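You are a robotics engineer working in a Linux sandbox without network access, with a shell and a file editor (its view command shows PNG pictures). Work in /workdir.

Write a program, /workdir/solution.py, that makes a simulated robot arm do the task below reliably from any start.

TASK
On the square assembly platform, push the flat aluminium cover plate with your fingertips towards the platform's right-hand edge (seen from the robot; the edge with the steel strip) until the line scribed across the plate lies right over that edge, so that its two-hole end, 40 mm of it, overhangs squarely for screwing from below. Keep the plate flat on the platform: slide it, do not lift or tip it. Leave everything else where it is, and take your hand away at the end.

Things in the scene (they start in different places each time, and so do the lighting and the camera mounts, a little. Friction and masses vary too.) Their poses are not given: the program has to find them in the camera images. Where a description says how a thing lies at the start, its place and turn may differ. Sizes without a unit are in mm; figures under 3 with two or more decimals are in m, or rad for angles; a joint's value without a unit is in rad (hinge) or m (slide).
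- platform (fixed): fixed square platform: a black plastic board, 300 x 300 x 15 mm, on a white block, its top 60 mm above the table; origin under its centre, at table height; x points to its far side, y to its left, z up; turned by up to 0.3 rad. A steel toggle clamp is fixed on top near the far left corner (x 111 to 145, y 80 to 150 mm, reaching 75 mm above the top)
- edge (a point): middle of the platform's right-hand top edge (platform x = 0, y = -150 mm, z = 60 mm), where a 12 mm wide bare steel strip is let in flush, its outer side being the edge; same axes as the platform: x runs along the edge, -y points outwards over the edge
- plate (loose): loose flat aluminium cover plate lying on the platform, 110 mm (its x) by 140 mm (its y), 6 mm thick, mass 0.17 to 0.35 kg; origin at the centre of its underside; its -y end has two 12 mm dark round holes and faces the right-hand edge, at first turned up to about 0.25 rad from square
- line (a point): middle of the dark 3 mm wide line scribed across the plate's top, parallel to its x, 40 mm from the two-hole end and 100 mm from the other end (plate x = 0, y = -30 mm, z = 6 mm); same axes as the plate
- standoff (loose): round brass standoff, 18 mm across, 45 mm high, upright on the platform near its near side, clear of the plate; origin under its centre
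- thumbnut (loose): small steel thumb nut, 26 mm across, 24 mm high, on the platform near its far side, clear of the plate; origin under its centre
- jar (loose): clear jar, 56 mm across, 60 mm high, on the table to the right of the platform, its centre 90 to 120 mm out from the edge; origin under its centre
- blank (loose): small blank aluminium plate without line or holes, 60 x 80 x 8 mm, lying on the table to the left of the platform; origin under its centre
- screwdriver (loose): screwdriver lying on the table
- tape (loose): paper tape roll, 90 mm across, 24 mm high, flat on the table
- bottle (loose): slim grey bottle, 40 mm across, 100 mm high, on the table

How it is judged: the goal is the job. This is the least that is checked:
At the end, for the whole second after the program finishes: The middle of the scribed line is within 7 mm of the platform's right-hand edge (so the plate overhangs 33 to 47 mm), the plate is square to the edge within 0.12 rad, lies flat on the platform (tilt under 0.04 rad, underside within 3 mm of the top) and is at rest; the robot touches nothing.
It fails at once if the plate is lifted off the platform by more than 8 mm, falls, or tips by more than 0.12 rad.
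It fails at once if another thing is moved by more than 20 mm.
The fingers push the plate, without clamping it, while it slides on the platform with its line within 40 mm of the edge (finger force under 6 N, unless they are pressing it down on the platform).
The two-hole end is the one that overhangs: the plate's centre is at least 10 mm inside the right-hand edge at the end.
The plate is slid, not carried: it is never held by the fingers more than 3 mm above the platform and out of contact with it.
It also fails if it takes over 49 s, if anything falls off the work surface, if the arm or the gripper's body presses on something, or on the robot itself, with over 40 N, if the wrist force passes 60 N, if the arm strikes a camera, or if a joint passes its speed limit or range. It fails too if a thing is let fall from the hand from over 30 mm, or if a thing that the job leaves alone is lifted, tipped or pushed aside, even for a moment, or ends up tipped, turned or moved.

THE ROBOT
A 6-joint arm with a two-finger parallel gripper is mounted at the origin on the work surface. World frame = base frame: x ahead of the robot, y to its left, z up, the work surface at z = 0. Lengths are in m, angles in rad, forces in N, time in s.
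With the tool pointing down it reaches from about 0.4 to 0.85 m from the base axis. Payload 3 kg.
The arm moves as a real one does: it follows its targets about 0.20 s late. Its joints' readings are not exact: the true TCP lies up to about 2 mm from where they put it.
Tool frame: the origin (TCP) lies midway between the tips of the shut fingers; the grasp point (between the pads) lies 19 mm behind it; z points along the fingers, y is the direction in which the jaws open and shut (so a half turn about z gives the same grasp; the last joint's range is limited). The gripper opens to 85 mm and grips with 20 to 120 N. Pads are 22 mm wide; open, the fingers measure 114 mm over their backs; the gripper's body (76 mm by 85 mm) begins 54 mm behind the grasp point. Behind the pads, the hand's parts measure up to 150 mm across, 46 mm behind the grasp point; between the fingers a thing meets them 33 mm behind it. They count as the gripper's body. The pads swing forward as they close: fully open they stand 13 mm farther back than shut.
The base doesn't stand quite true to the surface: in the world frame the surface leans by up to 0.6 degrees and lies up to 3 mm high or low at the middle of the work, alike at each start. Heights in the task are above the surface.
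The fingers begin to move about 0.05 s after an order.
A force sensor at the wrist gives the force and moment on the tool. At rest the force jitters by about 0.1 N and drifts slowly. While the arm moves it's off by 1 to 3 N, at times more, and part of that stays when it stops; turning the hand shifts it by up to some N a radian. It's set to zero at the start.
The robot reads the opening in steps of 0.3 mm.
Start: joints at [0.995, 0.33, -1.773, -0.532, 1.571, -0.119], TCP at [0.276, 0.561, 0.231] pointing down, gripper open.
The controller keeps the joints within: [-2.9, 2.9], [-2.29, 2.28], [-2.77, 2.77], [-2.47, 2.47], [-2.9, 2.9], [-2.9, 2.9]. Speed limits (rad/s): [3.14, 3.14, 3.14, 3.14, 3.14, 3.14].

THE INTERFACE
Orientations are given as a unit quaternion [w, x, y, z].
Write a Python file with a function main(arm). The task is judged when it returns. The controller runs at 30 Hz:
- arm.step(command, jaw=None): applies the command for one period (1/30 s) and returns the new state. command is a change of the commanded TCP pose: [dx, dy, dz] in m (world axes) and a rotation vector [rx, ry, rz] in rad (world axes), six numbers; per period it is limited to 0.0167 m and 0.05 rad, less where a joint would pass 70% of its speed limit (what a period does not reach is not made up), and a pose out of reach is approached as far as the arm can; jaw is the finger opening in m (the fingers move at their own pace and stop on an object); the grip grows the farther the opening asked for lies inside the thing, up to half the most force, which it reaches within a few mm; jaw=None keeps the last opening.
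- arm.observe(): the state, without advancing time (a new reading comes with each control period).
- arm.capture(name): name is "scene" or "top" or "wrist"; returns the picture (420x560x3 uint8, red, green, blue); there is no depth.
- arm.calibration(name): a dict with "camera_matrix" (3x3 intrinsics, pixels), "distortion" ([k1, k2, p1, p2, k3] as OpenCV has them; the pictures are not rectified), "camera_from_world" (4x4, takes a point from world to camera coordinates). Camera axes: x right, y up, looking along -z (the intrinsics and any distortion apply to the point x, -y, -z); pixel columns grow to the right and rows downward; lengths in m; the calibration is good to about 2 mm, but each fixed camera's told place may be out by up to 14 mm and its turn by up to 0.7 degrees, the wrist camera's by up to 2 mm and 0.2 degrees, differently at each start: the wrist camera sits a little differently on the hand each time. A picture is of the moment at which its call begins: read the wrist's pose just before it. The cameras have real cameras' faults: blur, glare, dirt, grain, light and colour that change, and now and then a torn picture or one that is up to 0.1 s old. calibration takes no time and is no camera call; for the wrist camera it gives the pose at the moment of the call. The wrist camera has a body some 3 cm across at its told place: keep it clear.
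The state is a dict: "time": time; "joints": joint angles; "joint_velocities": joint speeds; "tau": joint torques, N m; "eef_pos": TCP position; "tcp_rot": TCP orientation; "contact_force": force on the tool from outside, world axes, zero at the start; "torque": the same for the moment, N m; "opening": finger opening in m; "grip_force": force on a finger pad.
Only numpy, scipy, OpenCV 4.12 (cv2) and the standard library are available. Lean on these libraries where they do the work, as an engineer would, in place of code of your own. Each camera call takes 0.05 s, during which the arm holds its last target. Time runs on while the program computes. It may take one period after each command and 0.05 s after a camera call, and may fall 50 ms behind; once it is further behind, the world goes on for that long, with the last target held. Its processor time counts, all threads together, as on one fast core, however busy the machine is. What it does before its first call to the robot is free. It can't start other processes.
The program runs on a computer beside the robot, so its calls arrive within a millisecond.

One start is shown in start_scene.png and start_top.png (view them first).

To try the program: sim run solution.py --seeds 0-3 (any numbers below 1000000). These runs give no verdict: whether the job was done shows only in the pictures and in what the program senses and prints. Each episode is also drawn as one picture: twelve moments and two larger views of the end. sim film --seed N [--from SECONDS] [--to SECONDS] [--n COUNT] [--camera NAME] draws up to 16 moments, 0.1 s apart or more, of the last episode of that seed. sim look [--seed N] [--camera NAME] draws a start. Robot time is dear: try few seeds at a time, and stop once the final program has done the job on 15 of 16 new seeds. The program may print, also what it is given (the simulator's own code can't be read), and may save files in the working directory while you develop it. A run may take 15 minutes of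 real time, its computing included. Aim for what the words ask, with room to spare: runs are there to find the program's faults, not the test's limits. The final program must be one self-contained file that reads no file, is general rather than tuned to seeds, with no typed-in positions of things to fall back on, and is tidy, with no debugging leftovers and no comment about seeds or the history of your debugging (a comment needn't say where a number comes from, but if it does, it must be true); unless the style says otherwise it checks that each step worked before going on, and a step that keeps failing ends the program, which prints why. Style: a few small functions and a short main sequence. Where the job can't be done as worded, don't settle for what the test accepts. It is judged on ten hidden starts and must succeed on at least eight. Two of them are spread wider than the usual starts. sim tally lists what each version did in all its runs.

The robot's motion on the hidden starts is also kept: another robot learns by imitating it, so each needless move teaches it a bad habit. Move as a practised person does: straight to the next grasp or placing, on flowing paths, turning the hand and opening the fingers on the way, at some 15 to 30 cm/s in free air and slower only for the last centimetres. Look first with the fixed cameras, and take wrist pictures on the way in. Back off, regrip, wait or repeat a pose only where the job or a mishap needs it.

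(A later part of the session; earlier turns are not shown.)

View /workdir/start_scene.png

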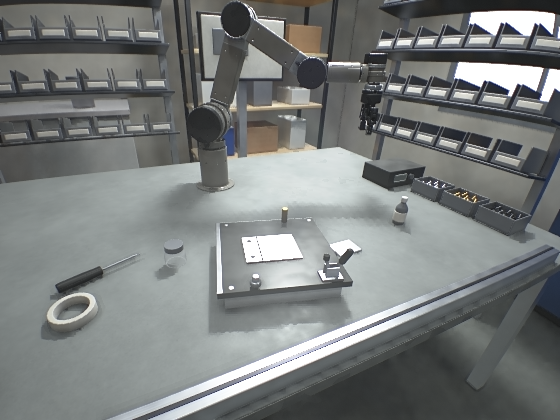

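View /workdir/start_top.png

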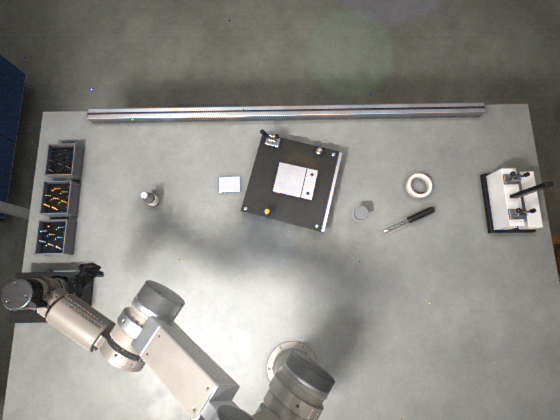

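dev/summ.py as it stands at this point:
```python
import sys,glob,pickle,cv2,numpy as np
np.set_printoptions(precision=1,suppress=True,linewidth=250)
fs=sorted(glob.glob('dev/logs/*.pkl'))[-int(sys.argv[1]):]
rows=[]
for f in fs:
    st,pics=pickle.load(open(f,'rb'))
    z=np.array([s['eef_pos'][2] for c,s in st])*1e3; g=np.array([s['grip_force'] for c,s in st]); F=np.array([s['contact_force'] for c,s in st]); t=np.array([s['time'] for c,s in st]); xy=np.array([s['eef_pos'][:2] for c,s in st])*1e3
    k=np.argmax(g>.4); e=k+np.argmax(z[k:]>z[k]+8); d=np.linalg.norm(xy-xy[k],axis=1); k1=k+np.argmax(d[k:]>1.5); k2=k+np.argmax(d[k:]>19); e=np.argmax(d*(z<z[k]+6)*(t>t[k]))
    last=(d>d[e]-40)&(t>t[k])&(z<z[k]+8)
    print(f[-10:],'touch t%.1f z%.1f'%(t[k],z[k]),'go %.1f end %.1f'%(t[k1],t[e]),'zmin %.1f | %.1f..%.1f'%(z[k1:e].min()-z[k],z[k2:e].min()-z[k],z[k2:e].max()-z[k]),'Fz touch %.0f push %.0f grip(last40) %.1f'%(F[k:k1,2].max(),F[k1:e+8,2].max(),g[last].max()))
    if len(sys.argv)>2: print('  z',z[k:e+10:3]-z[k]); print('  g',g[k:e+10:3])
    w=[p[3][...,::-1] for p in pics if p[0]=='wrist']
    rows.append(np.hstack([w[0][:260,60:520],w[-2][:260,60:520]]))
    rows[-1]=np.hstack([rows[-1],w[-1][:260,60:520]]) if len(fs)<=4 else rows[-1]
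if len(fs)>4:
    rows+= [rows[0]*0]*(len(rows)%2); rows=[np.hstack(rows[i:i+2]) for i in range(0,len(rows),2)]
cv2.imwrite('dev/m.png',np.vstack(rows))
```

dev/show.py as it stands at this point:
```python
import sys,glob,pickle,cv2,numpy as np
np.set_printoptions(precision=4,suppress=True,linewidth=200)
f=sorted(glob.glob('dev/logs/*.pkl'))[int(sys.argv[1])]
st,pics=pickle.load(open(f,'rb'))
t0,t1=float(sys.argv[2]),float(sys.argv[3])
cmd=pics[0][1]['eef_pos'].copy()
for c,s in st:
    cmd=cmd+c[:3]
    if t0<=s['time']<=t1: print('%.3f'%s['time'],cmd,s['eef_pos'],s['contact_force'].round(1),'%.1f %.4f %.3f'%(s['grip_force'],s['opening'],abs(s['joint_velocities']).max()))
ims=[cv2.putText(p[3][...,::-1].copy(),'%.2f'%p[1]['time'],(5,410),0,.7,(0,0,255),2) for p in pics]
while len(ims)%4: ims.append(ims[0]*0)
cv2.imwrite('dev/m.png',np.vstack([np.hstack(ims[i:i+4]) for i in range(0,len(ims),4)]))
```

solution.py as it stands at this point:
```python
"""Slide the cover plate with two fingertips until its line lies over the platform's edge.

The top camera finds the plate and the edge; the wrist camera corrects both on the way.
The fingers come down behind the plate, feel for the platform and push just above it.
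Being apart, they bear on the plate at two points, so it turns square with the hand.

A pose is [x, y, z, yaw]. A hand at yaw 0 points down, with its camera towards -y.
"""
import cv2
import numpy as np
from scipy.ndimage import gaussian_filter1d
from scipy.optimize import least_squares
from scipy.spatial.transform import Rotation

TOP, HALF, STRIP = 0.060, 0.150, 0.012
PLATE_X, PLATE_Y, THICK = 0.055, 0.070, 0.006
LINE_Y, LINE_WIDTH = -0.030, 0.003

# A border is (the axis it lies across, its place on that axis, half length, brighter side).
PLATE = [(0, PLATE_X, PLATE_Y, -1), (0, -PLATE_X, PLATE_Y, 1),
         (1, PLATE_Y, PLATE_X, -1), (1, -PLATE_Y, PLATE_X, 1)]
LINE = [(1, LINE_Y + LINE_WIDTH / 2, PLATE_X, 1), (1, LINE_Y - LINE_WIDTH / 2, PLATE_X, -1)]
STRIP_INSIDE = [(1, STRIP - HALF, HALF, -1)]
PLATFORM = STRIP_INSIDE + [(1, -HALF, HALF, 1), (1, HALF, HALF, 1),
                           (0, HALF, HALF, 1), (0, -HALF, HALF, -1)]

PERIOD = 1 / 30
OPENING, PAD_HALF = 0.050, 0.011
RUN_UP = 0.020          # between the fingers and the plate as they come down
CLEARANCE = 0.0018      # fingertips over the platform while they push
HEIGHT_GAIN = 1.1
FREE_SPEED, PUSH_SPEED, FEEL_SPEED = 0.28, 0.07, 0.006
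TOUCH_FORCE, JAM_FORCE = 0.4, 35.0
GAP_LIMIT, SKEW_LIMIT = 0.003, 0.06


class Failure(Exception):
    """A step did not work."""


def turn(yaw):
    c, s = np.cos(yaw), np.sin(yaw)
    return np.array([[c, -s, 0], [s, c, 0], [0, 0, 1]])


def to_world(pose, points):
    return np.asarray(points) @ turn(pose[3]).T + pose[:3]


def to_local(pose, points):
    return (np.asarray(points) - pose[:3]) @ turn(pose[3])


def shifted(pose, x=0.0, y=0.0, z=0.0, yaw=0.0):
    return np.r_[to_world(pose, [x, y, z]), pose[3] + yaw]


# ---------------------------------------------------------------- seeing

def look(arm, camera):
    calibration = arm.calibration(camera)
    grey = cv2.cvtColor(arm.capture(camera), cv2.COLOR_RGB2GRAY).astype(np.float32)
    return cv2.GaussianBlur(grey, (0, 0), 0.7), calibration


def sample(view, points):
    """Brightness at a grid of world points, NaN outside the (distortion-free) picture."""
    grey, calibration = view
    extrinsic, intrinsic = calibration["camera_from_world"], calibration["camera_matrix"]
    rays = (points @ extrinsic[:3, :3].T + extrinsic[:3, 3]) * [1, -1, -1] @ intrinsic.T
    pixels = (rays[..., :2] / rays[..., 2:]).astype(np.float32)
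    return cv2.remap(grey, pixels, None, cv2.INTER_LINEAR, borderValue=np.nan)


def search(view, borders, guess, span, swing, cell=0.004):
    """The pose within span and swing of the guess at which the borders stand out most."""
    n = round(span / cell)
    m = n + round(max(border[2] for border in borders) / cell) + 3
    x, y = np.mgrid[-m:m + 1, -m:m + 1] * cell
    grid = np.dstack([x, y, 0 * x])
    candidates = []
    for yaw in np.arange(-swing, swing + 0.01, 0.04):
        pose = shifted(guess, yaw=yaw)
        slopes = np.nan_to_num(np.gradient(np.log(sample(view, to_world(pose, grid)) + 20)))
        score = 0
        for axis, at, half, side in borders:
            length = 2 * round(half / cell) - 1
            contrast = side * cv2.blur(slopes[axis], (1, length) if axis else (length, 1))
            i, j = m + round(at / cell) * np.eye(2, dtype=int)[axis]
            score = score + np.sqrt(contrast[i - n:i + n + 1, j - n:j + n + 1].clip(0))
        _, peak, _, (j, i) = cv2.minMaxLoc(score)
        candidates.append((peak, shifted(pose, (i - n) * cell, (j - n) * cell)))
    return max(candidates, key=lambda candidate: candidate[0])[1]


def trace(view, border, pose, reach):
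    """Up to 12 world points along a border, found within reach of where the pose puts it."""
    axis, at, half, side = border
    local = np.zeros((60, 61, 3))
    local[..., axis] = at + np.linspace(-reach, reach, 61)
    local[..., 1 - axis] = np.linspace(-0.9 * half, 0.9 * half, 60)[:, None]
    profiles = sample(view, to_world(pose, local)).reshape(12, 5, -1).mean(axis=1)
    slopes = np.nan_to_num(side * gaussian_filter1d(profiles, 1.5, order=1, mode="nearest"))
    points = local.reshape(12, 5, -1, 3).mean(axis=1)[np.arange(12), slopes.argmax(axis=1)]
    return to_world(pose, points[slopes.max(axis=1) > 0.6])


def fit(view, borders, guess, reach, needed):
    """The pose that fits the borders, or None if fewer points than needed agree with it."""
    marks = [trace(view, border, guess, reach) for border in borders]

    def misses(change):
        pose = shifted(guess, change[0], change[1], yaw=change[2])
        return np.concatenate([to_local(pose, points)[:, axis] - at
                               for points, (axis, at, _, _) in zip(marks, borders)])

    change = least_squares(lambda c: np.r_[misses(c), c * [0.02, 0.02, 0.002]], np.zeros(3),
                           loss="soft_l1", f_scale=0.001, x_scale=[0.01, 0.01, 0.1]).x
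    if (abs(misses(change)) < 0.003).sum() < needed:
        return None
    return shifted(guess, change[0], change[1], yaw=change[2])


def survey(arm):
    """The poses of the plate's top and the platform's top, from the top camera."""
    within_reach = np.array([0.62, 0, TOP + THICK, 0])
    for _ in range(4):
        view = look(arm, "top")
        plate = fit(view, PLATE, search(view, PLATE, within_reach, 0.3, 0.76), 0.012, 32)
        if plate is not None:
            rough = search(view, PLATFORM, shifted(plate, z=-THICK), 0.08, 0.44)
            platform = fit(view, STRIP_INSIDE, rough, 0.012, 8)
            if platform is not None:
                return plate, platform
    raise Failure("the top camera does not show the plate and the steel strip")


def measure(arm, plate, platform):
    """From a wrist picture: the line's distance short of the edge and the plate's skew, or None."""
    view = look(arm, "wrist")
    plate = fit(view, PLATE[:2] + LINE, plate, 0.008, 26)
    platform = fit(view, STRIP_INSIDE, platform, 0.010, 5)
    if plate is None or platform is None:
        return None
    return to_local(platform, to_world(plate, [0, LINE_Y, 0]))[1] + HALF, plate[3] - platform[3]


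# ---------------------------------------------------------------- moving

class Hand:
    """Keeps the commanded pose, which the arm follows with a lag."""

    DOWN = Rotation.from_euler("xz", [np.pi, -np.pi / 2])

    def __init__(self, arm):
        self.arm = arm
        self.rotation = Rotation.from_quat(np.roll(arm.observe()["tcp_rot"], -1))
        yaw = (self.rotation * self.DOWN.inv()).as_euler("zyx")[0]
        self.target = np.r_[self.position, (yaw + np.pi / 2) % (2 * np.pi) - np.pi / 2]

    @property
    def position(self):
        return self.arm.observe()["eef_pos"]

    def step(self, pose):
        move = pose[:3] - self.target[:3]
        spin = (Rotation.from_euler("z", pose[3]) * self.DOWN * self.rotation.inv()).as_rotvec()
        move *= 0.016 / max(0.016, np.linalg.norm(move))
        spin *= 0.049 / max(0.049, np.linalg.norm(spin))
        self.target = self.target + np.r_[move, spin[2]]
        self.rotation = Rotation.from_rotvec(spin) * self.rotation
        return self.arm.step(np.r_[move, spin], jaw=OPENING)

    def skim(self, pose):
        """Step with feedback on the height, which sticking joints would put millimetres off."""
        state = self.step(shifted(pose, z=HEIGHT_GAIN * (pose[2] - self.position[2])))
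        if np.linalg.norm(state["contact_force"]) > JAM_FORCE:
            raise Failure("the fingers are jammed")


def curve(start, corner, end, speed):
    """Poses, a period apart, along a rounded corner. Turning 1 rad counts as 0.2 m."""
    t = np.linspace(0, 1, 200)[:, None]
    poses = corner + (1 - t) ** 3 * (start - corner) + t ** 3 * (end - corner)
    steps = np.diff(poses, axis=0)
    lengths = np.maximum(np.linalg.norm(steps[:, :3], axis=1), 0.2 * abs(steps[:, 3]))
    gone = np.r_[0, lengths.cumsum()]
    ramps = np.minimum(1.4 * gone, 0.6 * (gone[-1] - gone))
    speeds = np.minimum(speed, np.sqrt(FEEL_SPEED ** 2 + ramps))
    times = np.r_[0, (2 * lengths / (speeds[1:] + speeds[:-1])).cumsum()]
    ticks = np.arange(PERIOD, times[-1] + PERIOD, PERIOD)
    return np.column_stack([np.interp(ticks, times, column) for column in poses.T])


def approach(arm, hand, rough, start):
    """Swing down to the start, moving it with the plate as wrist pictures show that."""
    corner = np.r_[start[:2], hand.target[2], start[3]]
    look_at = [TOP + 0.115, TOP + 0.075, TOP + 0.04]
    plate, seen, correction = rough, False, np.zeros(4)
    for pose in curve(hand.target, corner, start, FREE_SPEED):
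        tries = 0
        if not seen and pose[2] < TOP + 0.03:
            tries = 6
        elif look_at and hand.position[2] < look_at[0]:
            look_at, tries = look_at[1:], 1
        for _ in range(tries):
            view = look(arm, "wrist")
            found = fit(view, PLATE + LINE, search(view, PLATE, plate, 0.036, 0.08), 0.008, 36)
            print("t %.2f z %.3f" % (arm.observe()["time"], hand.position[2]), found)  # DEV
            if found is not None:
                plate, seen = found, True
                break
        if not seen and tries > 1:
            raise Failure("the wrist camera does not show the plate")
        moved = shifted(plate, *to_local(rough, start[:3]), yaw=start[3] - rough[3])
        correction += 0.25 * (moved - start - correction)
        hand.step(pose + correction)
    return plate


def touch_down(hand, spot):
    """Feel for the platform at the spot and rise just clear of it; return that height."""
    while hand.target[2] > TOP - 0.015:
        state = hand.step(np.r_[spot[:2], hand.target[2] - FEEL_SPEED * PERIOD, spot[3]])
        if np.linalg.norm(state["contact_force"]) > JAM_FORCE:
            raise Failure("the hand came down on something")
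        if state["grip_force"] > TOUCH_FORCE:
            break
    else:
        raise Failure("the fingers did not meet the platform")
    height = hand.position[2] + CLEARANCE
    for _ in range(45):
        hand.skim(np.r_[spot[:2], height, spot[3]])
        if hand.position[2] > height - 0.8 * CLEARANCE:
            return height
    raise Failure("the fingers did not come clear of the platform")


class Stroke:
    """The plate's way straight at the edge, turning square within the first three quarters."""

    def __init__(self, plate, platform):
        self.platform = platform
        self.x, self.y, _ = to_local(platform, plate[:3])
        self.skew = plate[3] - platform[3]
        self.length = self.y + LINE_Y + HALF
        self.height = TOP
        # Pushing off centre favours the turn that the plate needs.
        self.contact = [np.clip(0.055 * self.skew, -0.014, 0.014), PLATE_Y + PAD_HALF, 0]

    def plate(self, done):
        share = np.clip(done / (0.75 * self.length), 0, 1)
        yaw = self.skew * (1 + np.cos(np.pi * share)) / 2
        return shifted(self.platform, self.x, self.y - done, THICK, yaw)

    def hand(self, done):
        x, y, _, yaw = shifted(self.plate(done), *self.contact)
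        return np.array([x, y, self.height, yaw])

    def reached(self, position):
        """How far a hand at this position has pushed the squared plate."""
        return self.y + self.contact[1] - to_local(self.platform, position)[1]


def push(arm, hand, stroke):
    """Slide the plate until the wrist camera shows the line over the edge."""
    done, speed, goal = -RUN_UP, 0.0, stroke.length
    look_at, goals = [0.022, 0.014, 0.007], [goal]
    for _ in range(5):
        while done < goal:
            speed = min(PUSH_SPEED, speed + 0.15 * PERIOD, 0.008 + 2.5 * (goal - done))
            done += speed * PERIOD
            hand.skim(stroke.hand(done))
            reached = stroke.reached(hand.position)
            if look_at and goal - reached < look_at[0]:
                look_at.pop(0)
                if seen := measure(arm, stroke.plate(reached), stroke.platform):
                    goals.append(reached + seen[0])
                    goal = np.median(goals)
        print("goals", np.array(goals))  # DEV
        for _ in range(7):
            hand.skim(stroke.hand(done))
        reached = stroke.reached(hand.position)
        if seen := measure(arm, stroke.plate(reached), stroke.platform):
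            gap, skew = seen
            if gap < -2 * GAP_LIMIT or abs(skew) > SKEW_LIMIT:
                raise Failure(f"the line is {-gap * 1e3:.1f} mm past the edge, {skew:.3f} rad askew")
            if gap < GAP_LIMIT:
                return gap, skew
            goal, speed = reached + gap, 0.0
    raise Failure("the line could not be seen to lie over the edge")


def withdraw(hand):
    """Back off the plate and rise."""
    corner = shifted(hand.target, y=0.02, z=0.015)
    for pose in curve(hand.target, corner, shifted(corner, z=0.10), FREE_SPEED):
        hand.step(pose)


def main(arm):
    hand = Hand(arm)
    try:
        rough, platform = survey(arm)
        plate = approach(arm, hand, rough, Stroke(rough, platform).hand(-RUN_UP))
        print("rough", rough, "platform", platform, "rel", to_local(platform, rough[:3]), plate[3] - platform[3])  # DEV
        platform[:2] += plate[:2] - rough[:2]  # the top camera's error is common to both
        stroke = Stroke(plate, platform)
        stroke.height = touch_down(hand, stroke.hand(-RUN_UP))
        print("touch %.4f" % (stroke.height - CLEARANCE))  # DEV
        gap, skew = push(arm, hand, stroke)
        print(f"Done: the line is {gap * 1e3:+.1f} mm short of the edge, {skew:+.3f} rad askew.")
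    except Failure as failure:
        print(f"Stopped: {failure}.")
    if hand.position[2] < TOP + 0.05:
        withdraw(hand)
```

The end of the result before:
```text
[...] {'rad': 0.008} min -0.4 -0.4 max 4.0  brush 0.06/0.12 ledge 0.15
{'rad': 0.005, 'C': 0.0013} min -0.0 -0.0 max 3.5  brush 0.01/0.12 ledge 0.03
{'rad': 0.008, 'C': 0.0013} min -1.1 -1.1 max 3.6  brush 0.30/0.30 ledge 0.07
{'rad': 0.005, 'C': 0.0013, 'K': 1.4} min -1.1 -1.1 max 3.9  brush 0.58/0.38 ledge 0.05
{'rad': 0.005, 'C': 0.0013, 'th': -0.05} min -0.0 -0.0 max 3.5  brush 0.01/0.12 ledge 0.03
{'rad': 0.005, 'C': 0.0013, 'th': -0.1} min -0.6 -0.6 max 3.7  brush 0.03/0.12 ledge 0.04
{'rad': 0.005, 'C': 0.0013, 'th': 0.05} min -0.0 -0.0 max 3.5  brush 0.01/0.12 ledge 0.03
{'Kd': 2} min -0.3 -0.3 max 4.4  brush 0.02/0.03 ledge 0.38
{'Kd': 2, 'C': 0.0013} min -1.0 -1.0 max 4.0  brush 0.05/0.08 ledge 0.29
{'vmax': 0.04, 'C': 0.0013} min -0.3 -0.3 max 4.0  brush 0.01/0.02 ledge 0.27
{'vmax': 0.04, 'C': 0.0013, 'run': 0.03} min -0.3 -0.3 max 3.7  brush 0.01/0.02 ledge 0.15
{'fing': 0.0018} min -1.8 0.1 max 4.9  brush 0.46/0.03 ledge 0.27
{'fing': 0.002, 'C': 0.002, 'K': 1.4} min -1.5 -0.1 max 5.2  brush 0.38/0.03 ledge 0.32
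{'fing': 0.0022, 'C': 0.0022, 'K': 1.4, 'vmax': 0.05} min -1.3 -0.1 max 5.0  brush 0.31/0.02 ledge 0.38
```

```bash
cd /workdir; python - <<'E'
s=open('solution.py').read()
s=s.replace("CLEARANCE = 0.0018 ","CLEARANCE = 0.0015 ")
s=s.replace('''def touch_down(hand, spot):
    """Feel for the platform at the spot and rise just clear of it; return that height."""
''','''def touch_down(hand, stroke):
    """Feel for the platform, then rise just clear of it to the start of the stroke."""
    spot = stroke.landing()
''')
s=s.replace('''    height = hand.position[2] + CLEARANCE
    for _ in range(45):
        hand.skim(np.r_[spot[:2], height, spot[3]])
        if hand.position[2] > height - 0.8 * CLEARANCE:
            return height
''','''    stroke.height = hand.position[2] + CLEARANCE
    for _ in range(45):
        hand.skim(stroke.hand(-RUN_UP))
        if hand.position[2] > stroke.height - 0.8 * CLEARANCE:
            return
''')
s=s.replace('''    def reached(self''','''    def landing(self):
        """Where to touch down. Joints stick when they reverse, so the rise from here already
        stretches or folds the arm as the push will."""
        start = self.hand(-RUN_UP)
        outward = np.r_[start[:2] / np.linalg.norm(start[:2]), 0, 0]
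        return start - 0.004 * np.sign(outward @ (self.hand(0) - start)) * outward

    def reached(self''')
s=s.replace("Stroke(rough, platform).hand(-RUN_UP))","Stroke(rough, platform).landing())").replace("stroke.height = touch_down(hand, stroke.hand(-RUN_UP))","touch_down(hand, stroke)")
s=s.replace('''            print("t %.2f z %.3f" % (arm.observe()["time"], hand.position[2]), found)  # DEV
''','''            if found is None: print("miss t %.2f" % arm.observe()["time"])  # DEV
''')
open('solution.py','w').write(s)
E
cat solution.py dev/wrap.py > dev/run.py;  sim run dev/run.py --seeds 1,116,126,135 | grep -v "drawn\|pkl\|printed"; python dev/summ.py 4 v
```

View /workdir/dev/m.png

```text
seed 1: ran (6.51 s, 0.11 s of it while the program computed)
  peaks (forces smoothed over 0.04 s; joint_speed as a share of its limit): {'wrist_N': 41.6, 'joint_speed': 0.27}
    rough [0.5381 0.0009 0.066  0.2227] platform [0.5437 0.0263 0.06   0.2678] rel [-0.0121 -0.023   0.006 ] -0.0453797368761204
    Stopped: the fingers are jammed.
seed 116: ran (6.29 s, 0.06 s of it while the program computed)
  peaks (forces smoothed over 0.04 s; joint_speed as a share of its limit): {'wrist_N': 35.86, 'joint_speed': 0.29}
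    rough [0.525  0.0448 0.066  0.2848] platform [0.5221 0.0561 0.06   0.2614] rel [-0.0002 -0.0116  0.006 ] 0.029013195941933245
    Stopped: the fingers are jammed.
seed 126: ran (8.78 s, 0.12 s of it while the program computed)
  peaks (forces smoothed over 0.04 s; joint_speed as a share of its limit): {'wrist_N': 24.09, 'joint_speed': 0.3}
    rough [0.4762 0.0823 0.066  0.5012] platform [0.4399 0.1181 0.06   0.299 ] rel [ 0.0241 -0.0448  0.006 ] 0.2115689282819982
    touch 0.0588
    goals [0.0752 0.0721 0.0767 0.0812]
    Done: the line is +2.5 mm short of the edge, +0.016 rad askew.
seed 135: ran (7.82 s, 0.19 s of it while the program computed)
  peaks (forces smoothed over 0.04 s; joint_speed as a share of its limit): {'wrist_N': 27.12, 'joint_speed': 0.31}
    rough [ 0.4861 -0.0239  0.066   0.297 ] platform [0.4862 0.0166 0.06   0.2969] rel [-0.012  -0.0387  0.006 ] -0.004428897439821833
    Stopped: the fingers did not come clear of the platform.
4 run
Traceback (most recent call last):
  File "/workdir/dev/summ.py", line 10, in <module>
    print(f[-10:],'touch t%.1f z%.1f'%(t[k],z[k]),'go %.1f end %.1f'%(t[k1],t[e]),'zmin %.1f | %.1f..%.1f'%(z[k1:e].min()-z[k],z[k2:e].min()-z[k],z[k2:e].max()-z[k]),'Fz touch %.0f push %.0f grip(last40) %.1f'%(F[k:k1,2].max(),F[k1:e+8,2].max(),g[last].max()))
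                                                                                                            ~~~~~~~~~~~^^
ValueError: zero-size array to reduction operation minimum which has no identity
```

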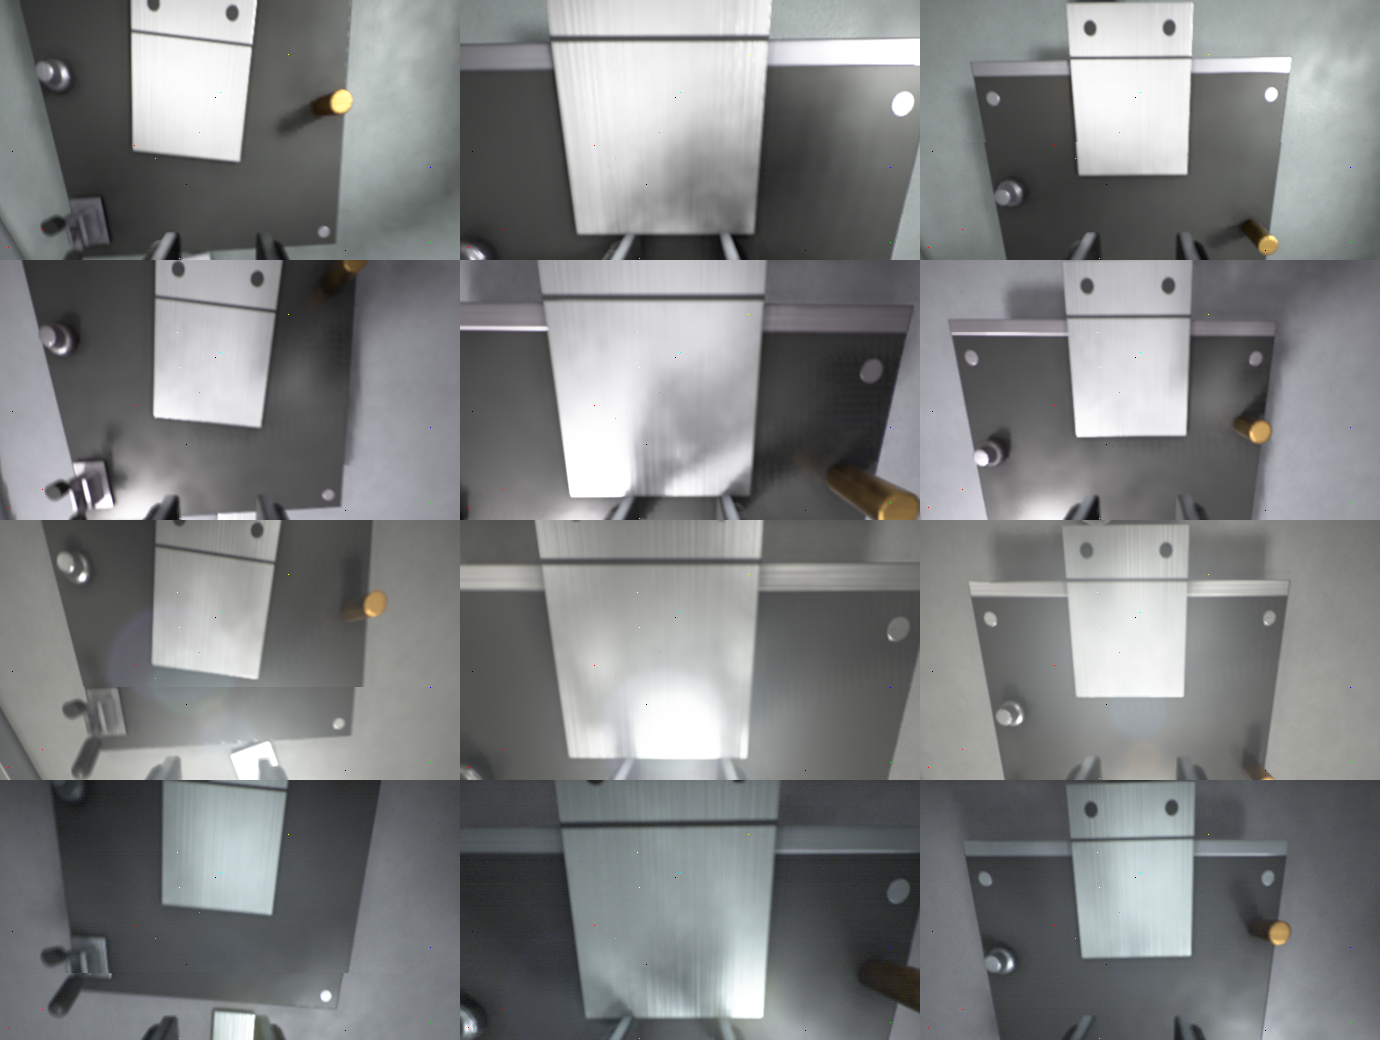

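```bash
cd /workdir; for i in -4 -3 -2 -1; do echo == $i; python dev/show.py $i 3.0 8 | awk 'NR%2==0' | head -75 | cut -c1-100; cp dev/m.png dev/m$i.png; done
```

```text
== -4
3.058 [0.5033 0.1251 0.0598] [0.5116 0.1288 0.0691] [-0.8 -0.7 -0.1] 0.0 0.0499 0.177
3.125 [0.5033 0.1251 0.0594] [0.5106 0.1281 0.0657] [-0.3 -0.1  0.3] 0.0 0.0499 0.193
3.192 [0.5033 0.1251 0.059 ] [0.5082 0.1272 0.0634] [ 0.  -0.3 -0.4] 0.0 0.0499 0.152
3.258 [0.5033 0.1251 0.0586] [0.5062 0.1265 0.0619] [-0.7 -0.4  0.2] 0.0 0.0499 0.104
3.325 [0.5033 0.1251 0.0582] [0.5051 0.1261 0.0609] [-0.9 -0.6  0. ] 0.0 0.0499 0.070
3.392 [0.5033 0.1251 0.0578] [0.5044 0.1258 0.0601] [-0.8 -1.1  0.1] 0.0 0.0499 0.048
3.458 [0.5033 0.1251 0.0574] [0.504  0.1257 0.0595] [-0.5 -0.7 -0.2] 0.0 0.0499 0.037
3.525 [0.5033 0.1251 0.057 ] [0.5038 0.1256 0.059 ] [-0.4 -0.5  0.5] 0.0 0.0499 0.030
3.592 [0.5033 0.1251 0.0566] [0.5037 0.1256 0.0585] [-1.5  1.6  4.8] 2.5 0.0499 0.035
3.658 [0.5072 0.1261 0.0617] [0.5039 0.1256 0.0585] [-9.5 -0.9 14.4] 7.2 0.0499 0.003
3.725 [0.5072 0.1261 0.0617] [0.5039 0.1256 0.0585] [-9.6 -0.7 14.3] 7.0 0.0499 0.001
3.792 [0.5072 0.1261 0.0617] [0.5037 0.1256 0.0583] [-6.2  0.4 30. ] 15.1 0.0499 0.040
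3.858 [0.5071 0.1265 0.0623] [0.5039 0.1256 0.0583] [-14.9   0.4  35.2] 17.5 0.0502 0.065
3.925 [0.5063 0.1292 0.0644] [0.5039 0.1256 0.0583] [-10.6   1.   26. ] 13.0 0.0499 0.054
3.992 [0.5048 0.1341 0.0686] [0.5037 0.1256 0.0584] [2.4 1.7 3.7] 1.9 0.0499 0.086
4.058 [0.5032 0.1396 0.0764] [0.5029 0.1255 0.059 ] [-0.6 -0.5 -0.2] 0.0 0.0499 0.161
4.125 [0.5022 0.143  0.0887] [0.5025 0.1277 0.0624] [-1.8 -0.9 -0.4] 0.0 0.0499 0.277
4.192 [0.5017 0.1444 0.1032] [0.5025 0.1318 0.0693] [-0.5 -1.5  0.2] 0.0 0.0499 0.412
4.258 [0.5016 0.1449 0.1165] [0.502  0.1354 0.0785] [-0.4 -1.  -0.7] 0.0 0.0499 0.567
4.325 [0.5015 0.1451 0.1286] [0.5017 0.138  0.0895] [ 0.5 -1.3 -0.8] 0.0 0.0499 0.655
4.392 [0.5015 0.1452 0.1392] [0.5015 0.1398 0.1014] [-1.6 -0.6 -0.6] 0.0 0.0499 0.680
4.458 [0.5015 0.1452 0.1486] [0.5014 0.1408 0.1132] [-0.4  0.1  0.3] 0.0 0.0499 0.663
4.525 [0.5015 0.1452 0.1566] [0.5014 0.1414 0.1244] [0.1 0.1 0.5] 0.0 0.0499 0.619
4.592 [0.5015 0.1452 0.1633] [0.5013 0.1418 0.1346] [-0.2 -2.3 -1.4] 0.0 0.0499 0.562
4.658 [0.5015 0.1452 0.1687] [0.5012 0.142  0.1437] [-1.  -1.4  0.7] 0.0 0.0499 0.492
4.725 [0.5015 0.1452 0.1727] [0.5012 0.1421 0.1516] [-0.4 -0.4  0.8] 0.0 0.0499 0.421
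4.792 [0.5015 0.1452 0.1754] [0.5011 0.1421 0.1582] [-0.8 -0.6  0.4] 0.0 0.0499 0.346
4.858 [0.5015 0.1452 0.1766] [0.501  0.1422 0.1636] [ 0.3 -0.9  1.1] 0.0 0.0499 0.282
== -3
3.042 [0.5203 0.0796 0.0653] [0.5218 0.0828 0.0848] [-0.8  0.1 -0.3] 0.0 0.0499 0.286
3.108 [0.5204 0.0794 0.0623] [0.5219 0.0819 0.0791] [-0.4  0.  -0.5] 0.0 0.0499 0.268
3.175 [0.5205 0.0794 0.0608] [0.5217 0.0812 0.0736] [-0.5  0.3 -0.3] 0.0 0.0499 0.233
3.242 [0.5205 0.0793 0.06  ] [0.5215 0.0807 0.0691] [-0.7  1.4 -1.3] 0.0 0.0499 0.182
3.308 [0.5205 0.0794 0.0596] [0.5213 0.0804 0.0658] [-1.2  1.3 -0.5] 0.0 0.0499 0.128
3.375 [0.5205 0.0794 0.0592] [0.5211 0.0802 0.0635] [-1.2  0.8 -0.4] 0.0 0.0499 0.084
3.442 [0.5205 0.0794 0.0588] [0.521  0.0801 0.0621] [-0.8  0.7  0.7] 0.0 0.0499 0.056
3.508 [0.5205 0.0794 0.0584] [0.5209 0.08   0.0611] [-1.2  1.1 -0. ] 0.0 0.0499 0.041
3.575 [0.5205 0.0794 0.058 ] [0.5209 0.0799 0.0603] [-0.5  1.  -0.4] 0.0 0.0499 0.032
3.642 [0.5205 0.0794 0.0576] [0.5208 0.0799 0.0597] [-0.1  1.  -0.7] 0.0 0.0499 0.027
3.708 [0.5205 0.0794 0.0572] [0.5208 0.0799 0.0592] [-0.6  1.1 -0.5] 0.0 0.0499 0.025
3.775 [0.5205 0.0794 0.0568] [0.5208 0.0798 0.0587] [-0.5  1.4 -0.4] 0.0 0.0499 0.030
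3.842 [0.5245 0.08   0.0616] [0.5209 0.0796 0.0585] [-8.1  2.3 10.9] 5.6 0.0499 0.031
3.908 [0.5245 0.08   0.0617] [0.5209 0.0797 0.0584] [-11.6   1.2  15.1] 7.6 0.0499 0.001
3.975 [0.5245 0.08   0.0617] [0.5209 0.0797 0.0584] [-11.1   1.3  16.5] 8.4 0.0499 0.026
4.042 [0.5245 0.08   0.0619] [0.521  0.0797 0.0582] [-16.4   1.3  37.2] 18.8 0.0502 0.059
4.108 [0.5241 0.0815 0.063 ] [0.521  0.0797 0.0582] [-18.3   0.2  35.5] 18.0 0.0502 0.054
4.175 [0.5232 0.0854 0.0661] [0.5209 0.0797 0.0583] [-10.4   1.3  21.5] 10.9 0.0502 0.061
4.242 [0.5219 0.0911 0.0719] [0.5205 0.0796 0.0584] [-0.2  1.1 -0.2] 0.2 0.0499 0.115
4.308 [0.5209 0.0959 0.082 ] [0.5197 0.0802 0.0599] [ 0.1  0.2 -1.2] 0.0 0.0499 0.203
4.375 [0.5204 0.0981 0.096 ] [0.5197 0.0837 0.065 ] [-0.2  0.4  0.5] 0.0 0.0499 0.342
4.442 [0.5202 0.099  0.11  ] [0.5198 0.0878 0.0732] [-1.   0.4  0.3] 0.0 0.0499 0.478
4.508 [0.5201 0.0993 0.1227] [0.5196 0.0909 0.0835] [-0.8  1.8  0.2] 0.0 0.0499 0.603
4.575 [0.5201 0.0994 0.134 ] [0.5195 0.093  0.095 ] [0.6 0.7 1.3] 0.0 0.0499 0.658
4.642 [0.5201 0.0995 0.144 ] [0.5195 0.0944 0.107 ] [0.9 0.4 0.4] 0.0 0.0499 0.660
4.708 [0.5201 0.0995 0.1527] [0.5195 0.0952 0.1185] [ 0.5 -1.2 -0.5] 0.0 0.0499 0.628
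4.775 [0.52   0.0995 0.1601] [0.5194 0.0957 0.1293] [-0.4  0.3  0.6] 0.0 0.0499 0.578
4.842 [0.52   0.0995 0.1661] [0.5194 0.0959 0.139 ] [-0.2  1.3  0.4] 0.0 0.0499 0.516
4.908 [0.52   0.0995 0.1708] [0.5193 0.0961 0.1475] [-1.1  0.5 -0.1] 0.0 0.0499 0.447
4.975 [0.52   0.0995 0.1742] [0.5193 0.0962 0.1547] [-1.2  0.1  1. ] 0.0 0.0499 0.375
5.042 [0.52   0.0995 0.176 ] [0.5192 0.0962 0.1607] [-1.5  1.1  0.6] 0.0 0.0499 0.302
5.108 [0.52   0.0995 0.1769] [0.5192 0.0965 0.1656] [-0.6  1.   0.4] 0.0 0.0499 0.247
== -2
3.092 [0.4597 0.0803 0.0677] [0.4623 0.0786 0.0872] [-0.4  0.2 -2. ] 0.0 0.0499 0.424
3.158 [0.4597 0.0805 0.0639] [0.4625 0.0786 0.0817] [ 1.2 -0.1 -1.1] 0.0 0.0499 0.334
3.225 [0.4597 0.0805 0.0617] [0.4628 0.0786 0.0771] [ 1.1 -0.7 -0.6] 0.0 0.0499 0.297
3.292 [0.4597 0.0806 0.0602] [0.4626 0.0786 0.0727] [ 0.9  0.3 -1.1] 0.0 0.0499 0.252
3.358 [0.4594 0.0805 0.0598] [0.4621 0.0786 0.0687] [ 0.7  0.6 -0. ] 0.0 0.0499 0.201
3.425 [0.4594 0.0805 0.0594] [0.4615 0.0787 0.0656] [-0.1 -0.7 -0.3] 0.0 0.0499 0.139
3.492 [0.4594 0.0805 0.059 ] [0.4609 0.0793 0.0635] [ 0.3  0.  -0.5] 0.0 0.0499 0.093
3.558 [0.4594 0.0805 0.0586] [0.4605 0.0798 0.062 ] [ 0.8  0.9 -0.8] 0.0 0.0499 0.066
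3.625 [0.4594 0.0805 0.0582] [0.4602 0.0802 0.061 ] [-0.5  0.8 -0.1] 0.0 0.0499 0.048
3.692 [0.4594 0.0805 0.0578] [0.46   0.0804 0.0602] [-0.5  0.7 -0.5] 0.0 0.0499 0.039
3.758 [0.4594 0.0805 0.0574] [0.4598 0.0806 0.0596] [ 0.6  0.2 -0.9] 0.0 0.0499 0.034
3.825 [0.4594 0.0805 0.057 ] [0.4597 0.0808 0.059 ] [ 0.3 -0.1  0. ] 0.0 0.0499 0.030
3.892 [0.4633 0.0812 0.062 ] [0.4599 0.0808 0.0588] [-10.2   0.4  16.3] 8.4 0.0499 0.037
3.958 [0.4633 0.0812 0.0621] [0.46   0.0808 0.0588] [-12.6  -0.4  19.4] 9.8 0.0499 0.011
4.025 [0.4633 0.0812 0.0621] [0.4598 0.0808 0.0587] [-6.5 -1.  30.5] 15.9 0.0499 0.053
4.092 [0.4633 0.0812 0.0622] [0.4597 0.0808 0.0587] [ 0.1 -2.3 18.4] 9.7 0.0499 0.101
4.158 [0.4633 0.0812 0.0622] [0.4597 0.0808 0.0587] [ 1.  -1.6 12. ] 6.2 0.0499 0.064
4.225 [0.4633 0.0812 0.0622] [0.4597 0.0808 0.0587] [ 1.9 -2.1  7.5] 3.9 0.0499 0.037
4.292 [0.4633 0.0812 0.0622] [0.4597 0.0809 0.0587] [ 2.2 -1.8  5.6] 3.0 0.0499 0.020
4.358 [0.4633 0.0812 0.0621] [0.4597 0.0809 0.0588] [ 2.2 -1.9  5. ] 2.7 0.0499 0.010
4.425 [0.4633 0.0812 0.0621] [0.4597 0.0809 0.0588] [ 1.9 -2.   5.1] 2.7 0.0499 0.005
4.492 [0.4633 0.0812 0.0621] [0.4597 0.0809 0.0588] [ 1.8 -1.8  4.9] 2.7 0.0499 0.002
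4.558 [0.4633 0.0812 0.0621] [0.4597 0.0809 0.0588] [ 1.7 -1.9  5. ] 2.7 0.0499 0.002
4.625 [0.4633 0.0812 0.0621] [0.4597 0.0809 0.0588] [ 1.5 -2.   5. ] 2.7 0.0499 0.001
4.692 [0.4633 0.0812 0.0621] [0.4597 0.0809 0.0588] [ 1.5 -1.9  5.1] 2.8 0.0499 0.000
4.758 [0.4633 0.0812 0.0621] [0.4597 0.0809 0.0588] [ 1.6 -1.7  5.2] 2.8 0.0499 0.001
4.825 [0.4633 0.0812 0.0621] [0.4597 0.0809 0.0588] [ 1.4 -2.1  5.1] 2.8 0.0499 0.001
4.892 [0.4633 0.0812 0.0621] [0.4597 0.0809 0.0588] [ 1.4 -2.   5.1] 2.8 0.0499 0.001
4.958 [0.4633 0.0812 0.0621] [0.4597 0.0809 0.0588] [ 1.3 -2.1  5. ] 2.8 0.0499 0.001
5.025 [0.4633 0.0812 0.0621] [0.4597 0.0809 0.0588] [ 1.4 -2.   5.2] 2.8 0.0499 0.001
5.092 [0.4633 0.0812 0.0621] [0.4597 0.0809 0.0588] [ 1.6 -1.8  5.3] 2.8 0.0499 0.001
5.158 [0.4633 0.0812 0.0621] [0.4597 0.0809 0.0588] [ 1.3 -1.8  5.1] 2.8 0.0499 0.002
5.225 [0.4633 0.0812 0.0621] [0.4597 0.0809 0.0588] [ 1.5 -2.   5.3] 2.8 0.0499 0.001
5.292 [0.4633 0.0812 0.0621] [0.4597 0.0809 0.0588] [ 1.2 -1.9  5.3] 2.8 0.0499 0.001
5.358 [0.4633 0.0812 0.0621] [0.4597 0.0809 0.0588] [ 1.3 -1.9  5. ] 2.8 0.0499 0.001
5.425 [0.4629 0.0827 0.0633] [0.4597 0.0809 0.0588] [ 1.3 -1.9  5.3] 2.8 0.0499 0.002
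5.492 [0.4617 0.0865 0.0664] [0.4596 0.081  0.0588] [ 2.1 -0.4  0.8] 0.6 0.0499 0.064
5.558 [0.46   0.0921 0.0721] [0.4588 0.0823 0.0595] [ 0.9 -0.4 -1.1] 0.0 0.0499 0.140
5.625 [0.4586 0.0967 0.0822] [0.4591 0.0849 0.0626] [ 2.1 -0.2 -0.4] 0.0 0.0499 0.233
5.692 [0.4579 0.099  0.0962] [0.459  0.0886 0.068 ] [-0.8  0.8 -0.1] 0.0 0.0499 0.391
5.758 [0.4577 0.0998 0.1102] [0.4584 0.0923 0.0756] [ 0.2  0.1 -0.5] 0.0 0.0499 0.600
5.825 [0.4576 0.1001 0.1229] [0.4579 0.0953 0.0856] [0.4 0.4 0.2] 0.0 0.0499 0.757
5.892 [0.4576 0.1002 0.1343] [0.4576 0.0974 0.0971] [ 0.5 -0.3 -0.3] 0.0 0.0499 0.824
5.958 [0.4576 0.1003 0.1443] [0.4575 0.0987 0.109 ] [ 2.4 -0.1  1. ] 0.0 0.0499 0.822
6.025 [0.4575 0.1003 0.153 ] [0.4574 0.0995 0.1206] [1.  0.9 0.6] 0.0 0.0499 0.781
6.092 [0.4575 0.1003 0.1604] [0.4573 0.1    0.1313] [-0.5 -1.1 -0.1] 0.0 0.0499 0.714
6.158 [0.4575 0.1003 0.1664] [0.4572 0.1002 0.141 ] [-1.4 -0.8 -0.9] 0.0 0.0499 0.633
6.225 [0.4575 0.1003 0.1711] [0.457  0.1004 0.1495] [ 0.1 -0.5  0.4] 0.0 0.0499 0.545
6.292 [0.4575 0.1003 0.1744] [0.4569 0.1004 0.1568] [-0.3 -0.5 -0.4] 0.0 0.0499 0.454
6.358 [0.4575 0.1003 0.1763] [0.4568 0.1005 0.1628] [ 1.  -0.1  0.1] 0.0 0.0499 0.364
6.425 [0.4575 0.1003 0.1771] [0.4567 0.1005 0.1674] [ 0.7 -0.5 -0.4] 0.0 0.0499 0.276
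== -1
3.050 [0.4424 0.1821 0.0594] [0.4431 0.1832 0.0657] [-0.2  0.4  0.3] 0.0 0.0499 0.139
3.117 [0.4424 0.1821 0.059 ] [0.4429 0.1831 0.0635] [ 0.  -0.4 -0.2] 0.0 0.0499 0.095
3.183 [0.4424 0.1821 0.0586] [0.4428 0.1831 0.062 ] [ 0.3 -0.2  0.1] 0.0 0.0499 0.066
3.250 [0.4424 0.1821 0.0582] [0.4427 0.1831 0.061 ] [-0.2  0.4  0.3] 0.0 0.0499 0.048
3.317 [0.4424 0.1821 0.0578] [0.4426 0.1831 0.0602] [-0.4  0.4  0.3] 0.0 0.0499 0.038
3.383 [0.4424 0.1821 0.0574] [0.4427 0.1827 0.0596] [0.1 0.4 0.6] 0.0 0.0499 0.033
3.450 [0.4424 0.1821 0.057 ] [0.4427 0.1825 0.059 ] [-0.6  0.1  0.2] 0.0 0.0499 0.030
3.517 [0.4387 0.1806 0.062 ] [0.4429 0.1825 0.0588] [-9.2 -1.3 14.9] 7.3 0.0499 0.037
3.583 [0.4387 0.1806 0.062 ] [0.4426 0.1824 0.0587] [ 0.4  1.6 21.5] 10.5 0.0499 0.021
3.650 [0.4387 0.1806 0.062 ] [0.4418 0.1822 0.0588] [3.7 1.4 4.9] 2.4 0.0499 0.066
3.717 [0.4387 0.1806 0.0619] [0.4402 0.1818 0.059 ] [ 0.3  0.2 -0.6] 0.0 0.0499 0.054
3.783 [0.4388 0.1804 0.0612] [0.4398 0.1813 0.06  ] [-0.3 -0.2  0.4] 0.0 0.0499 0.058
3.850 [0.439  0.1796 0.0603] [0.4393 0.181  0.0605] [-0.6  0.1  0.2] 0.0 0.0499 0.030
3.917 [0.4394 0.1782 0.06  ] [0.4391 0.1807 0.0606] [-0.3 -0.2  0.5] 0.0 0.0499 0.013
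3.983 [0.4401 0.1761 0.06  ] [0.4391 0.1798 0.0605] [-0.5  0.1  0.1] 0.0 0.0499 0.026
4.050 [0.4409 0.1734 0.0602] [0.4392 0.1788 0.0603] [-0.2 -0.5  0. ] 0.0 0.0499 0.041
4.117 [0.442  0.1701 0.0604] [0.4396 0.1772 0.0601] [-0.3  0.4  0.5] 0.0 0.0499 0.091
4.183 [0.4432 0.1661 0.0606] [0.4401 0.175  0.0599] [-0.6  0.5 -0.1] 0.0 0.0499 0.091
4.250 [0.4446 0.1616 0.0608] [0.4409 0.1723 0.06  ] [-0.6  1.3  0.7] 0.0 0.0499 0.111
4.317 [0.4462 0.1573 0.0604] [0.442  0.1689 0.0604] [0.4 0.8 0.2] 0.0 0.0499 0.126
4.383 [0.4483 0.1531 0.0601] [0.4433 0.1651 0.0605] [-0.6  0.6  0.3] 0.0 0.0499 0.133
4.450 [0.451  0.1491 0.0601] [0.4447 0.1612 0.0605] [-1.4  1.5  1.9] 0.9 0.0499 0.125
4.517 [0.454  0.1452 0.0601] [0.4461 0.1571 0.0605] [0.2 1.6 1.7] 0.7 0.0499 0.139
4.583 [0.4574 0.1414 0.0601] [0.4476 0.1529 0.0605] [-0.4  2.1  0.2] 0.4 0.0499 0.140
4.650 [0.4609 0.1375 0.0601] [0.4494 0.1488 0.0608] [-1.4  0.8 -0.8] 0.3 0.0499 0.170
4.717 [0.4644 0.1336 0.059 ] [0.4539 0.1451 0.0625] [ 0.1 -0.5  2.2] 0.1 0.0499 0.203
4.783 [0.4678 0.1296 0.0574] [0.4579 0.1414 0.0629] [-0.6 -0.   0.8] 0.6 0.0499 0.237
4.850 [0.471  0.1255 0.0578] [0.4619 0.1376 0.0623] [-2.5  2.9 13.1] 5.6 0.0499 0.250
4.917 [0.4737 0.1213 0.0582] [0.466  0.1339 0.0621] [-1.2  4.6 15.6] 7.8 0.0499 0.218
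4.983 [0.476  0.117  0.0583] [0.4694 0.1299 0.0621] [-3.2  4.6 19.7] 8.4 0.0499 0.183
5.050 [0.4776 0.1129 0.0584] [0.4725 0.1259 0.0621] [-2.6  5.6 18.7] 8.2 0.0499 0.138
5.117 [0.4787 0.1094 0.0584] [0.475  0.1217 0.0621] [-2.2  5.  17.6] 8.0 0.0499 0.136
5.183 [0.4796 0.1065 0.0583] [0.4771 0.1176 0.0621] [-0.9  5.3 16.3] 7.8 0.0499 0.127
5.250 [0.4804 0.104  0.0583] [0.4787 0.1138 0.0621] [-1.9  4.8 16.1] 7.6 0.0499 0.114
5.367 [0.481  0.1022 0.0583] [0.4808 0.1085 0.0621] [-2.4  4.3 17.3] 7.6 0.0499 0.076
5.483 [0.4815 0.1004 0.0583] [0.4819 0.105  0.0621] [-2.   4.4 17.2] 7.6 0.0499 0.048
5.550 [0.482  0.0989 0.0583] [0.4824 0.1036 0.0621] [-1.4  4.3 17.2] 7.6 0.0499 0.045
5.617 [0.4823 0.0977 0.0583] [0.4828 0.1021 0.0621] [-1.6  5.2 17.3] 7.6 0.0499 0.045
5.683 [0.4827 0.0966 0.0583] [0.4833 0.1007 0.0621] [-1.5  5.2 16.7] 7.6 0.0499 0.043
5.800 [0.483  0.0956 0.0583] [0.4839 0.0986 0.0621] [-2.2  5.  17.1] 7.6 0.0499 0.031
5.867 [0.4832 0.0948 0.0584] [0.4842 0.0977 0.0621] [-1.7  5.2 16.5] 7.6 0.0499 0.028
5.933 [0.4835 0.0941 0.0583] [0.4845 0.0968 0.0621] [-1.5  4.7 16.2] 7.6 0.0499 0.027
6.000 [0.4836 0.0935 0.0583] [0.4848 0.0959 0.0621] [-1.2  5.  15.9] 7.6 0.0499 0.025
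6.067 [0.4837 0.0932 0.0584] [0.485  0.0952 0.0621] [-1.5  5.5 16. ] 7.6 0.0499 0.023
6.133 [0.4837 0.0932 0.0583] [0.4852 0.0945 0.0621] [-1.7  5.5 16. ] 7.6 0.0499 0.018
6.200 [0.4837 0.0932 0.0584] [0.4853 0.0941 0.0621] [-1.3  5.4 16.2] 7.6 0.0499 0.012
6.267 [0.4837 0.0932 0.0584] [0.4854 0.0938 0.0621] [-1.7  5.  16.2] 7.6 0.0499 0.006
6.383 [0.4833 0.0947 0.0595] [0.4855 0.0936 0.0621] [-1.4  5.3 16.2] 7.6 0.0499 0.001
6.450 [0.4821 0.0985 0.0626] [0.4854 0.0936 0.062 ] [-0.8  5.4 18.4] 8.3 0.0499 0.017
6.517 [0.4804 0.1041 0.0684] [0.4853 0.0936 0.0618] [ 2.8  5.9 26.5] 11.1 0.0499 0.058
6.583 [0.4789 0.1088 0.0784] [0.4843 0.0938 0.0623] [1.3 1.1 5.1] 1.6 0.0499 0.244
6.650 [0.4782 0.111  0.0925] [0.4823 0.0963 0.0648] [-0.3 -0.6 -0.7] 0.0 0.0499 0.357
6.717 [0.478  0.1118 0.1065] [0.4806 0.0996 0.0714] [ 0.4  0.4 -0.3] 0.0 0.0499 0.541
6.783 [0.4779 0.1121 0.1192] [0.4791 0.1024 0.0807] [-0.9 -0.9  0.1] 0.0 0.0499 0.688
6.850 [0.4779 0.1122 0.1305] [0.4789 0.1044 0.0922] [ 0.3 -0.6  0.4] 0.0 0.0499 0.750
6.917 [0.4778 0.1123 0.1405] [0.4788 0.1058 0.1041] [ 0.6 -0.   0.4] 0.0 0.0499 0.751
6.983 [0.4778 0.1123 0.1492] [0.4787 0.1065 0.1157] [-1.2  0.3  0.6] 0.0 0.0499 0.717
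7.050 [0.4778 0.1123 0.1566] [0.4786 0.107  0.1264] [-2.   0.8 -0.3] 0.0 0.0499 0.657
7.117 [0.4778 0.1123 0.1626] [0.4785 0.1072 0.1362] [-1.7 -0.1  1.1] 0.0 0.0499 0.586
7.183 [0.4778 0.1123 0.1673] [0.4784 0.1074 0.1447] [-0.7 -0.6 -0.4] 0.0 0.0499 0.507
7.250 [0.4778 0.1123 0.1706] [0.4783 0.1075 0.152 ] [-0.6  0.5  1.4] 0.0 0.0499 0.424
7.317 [0.4778 0.1123 0.1725] [0.4782 0.1075 0.158 ] [-0.3  0.8 -0.8] 0.0 0.0499 0.339
7.383 [0.4778 0.1123 0.1734] [0.4781 0.1076 0.1627] [ 0.9 -0.3 -0.9] 0.0 0.0499 0.261
```

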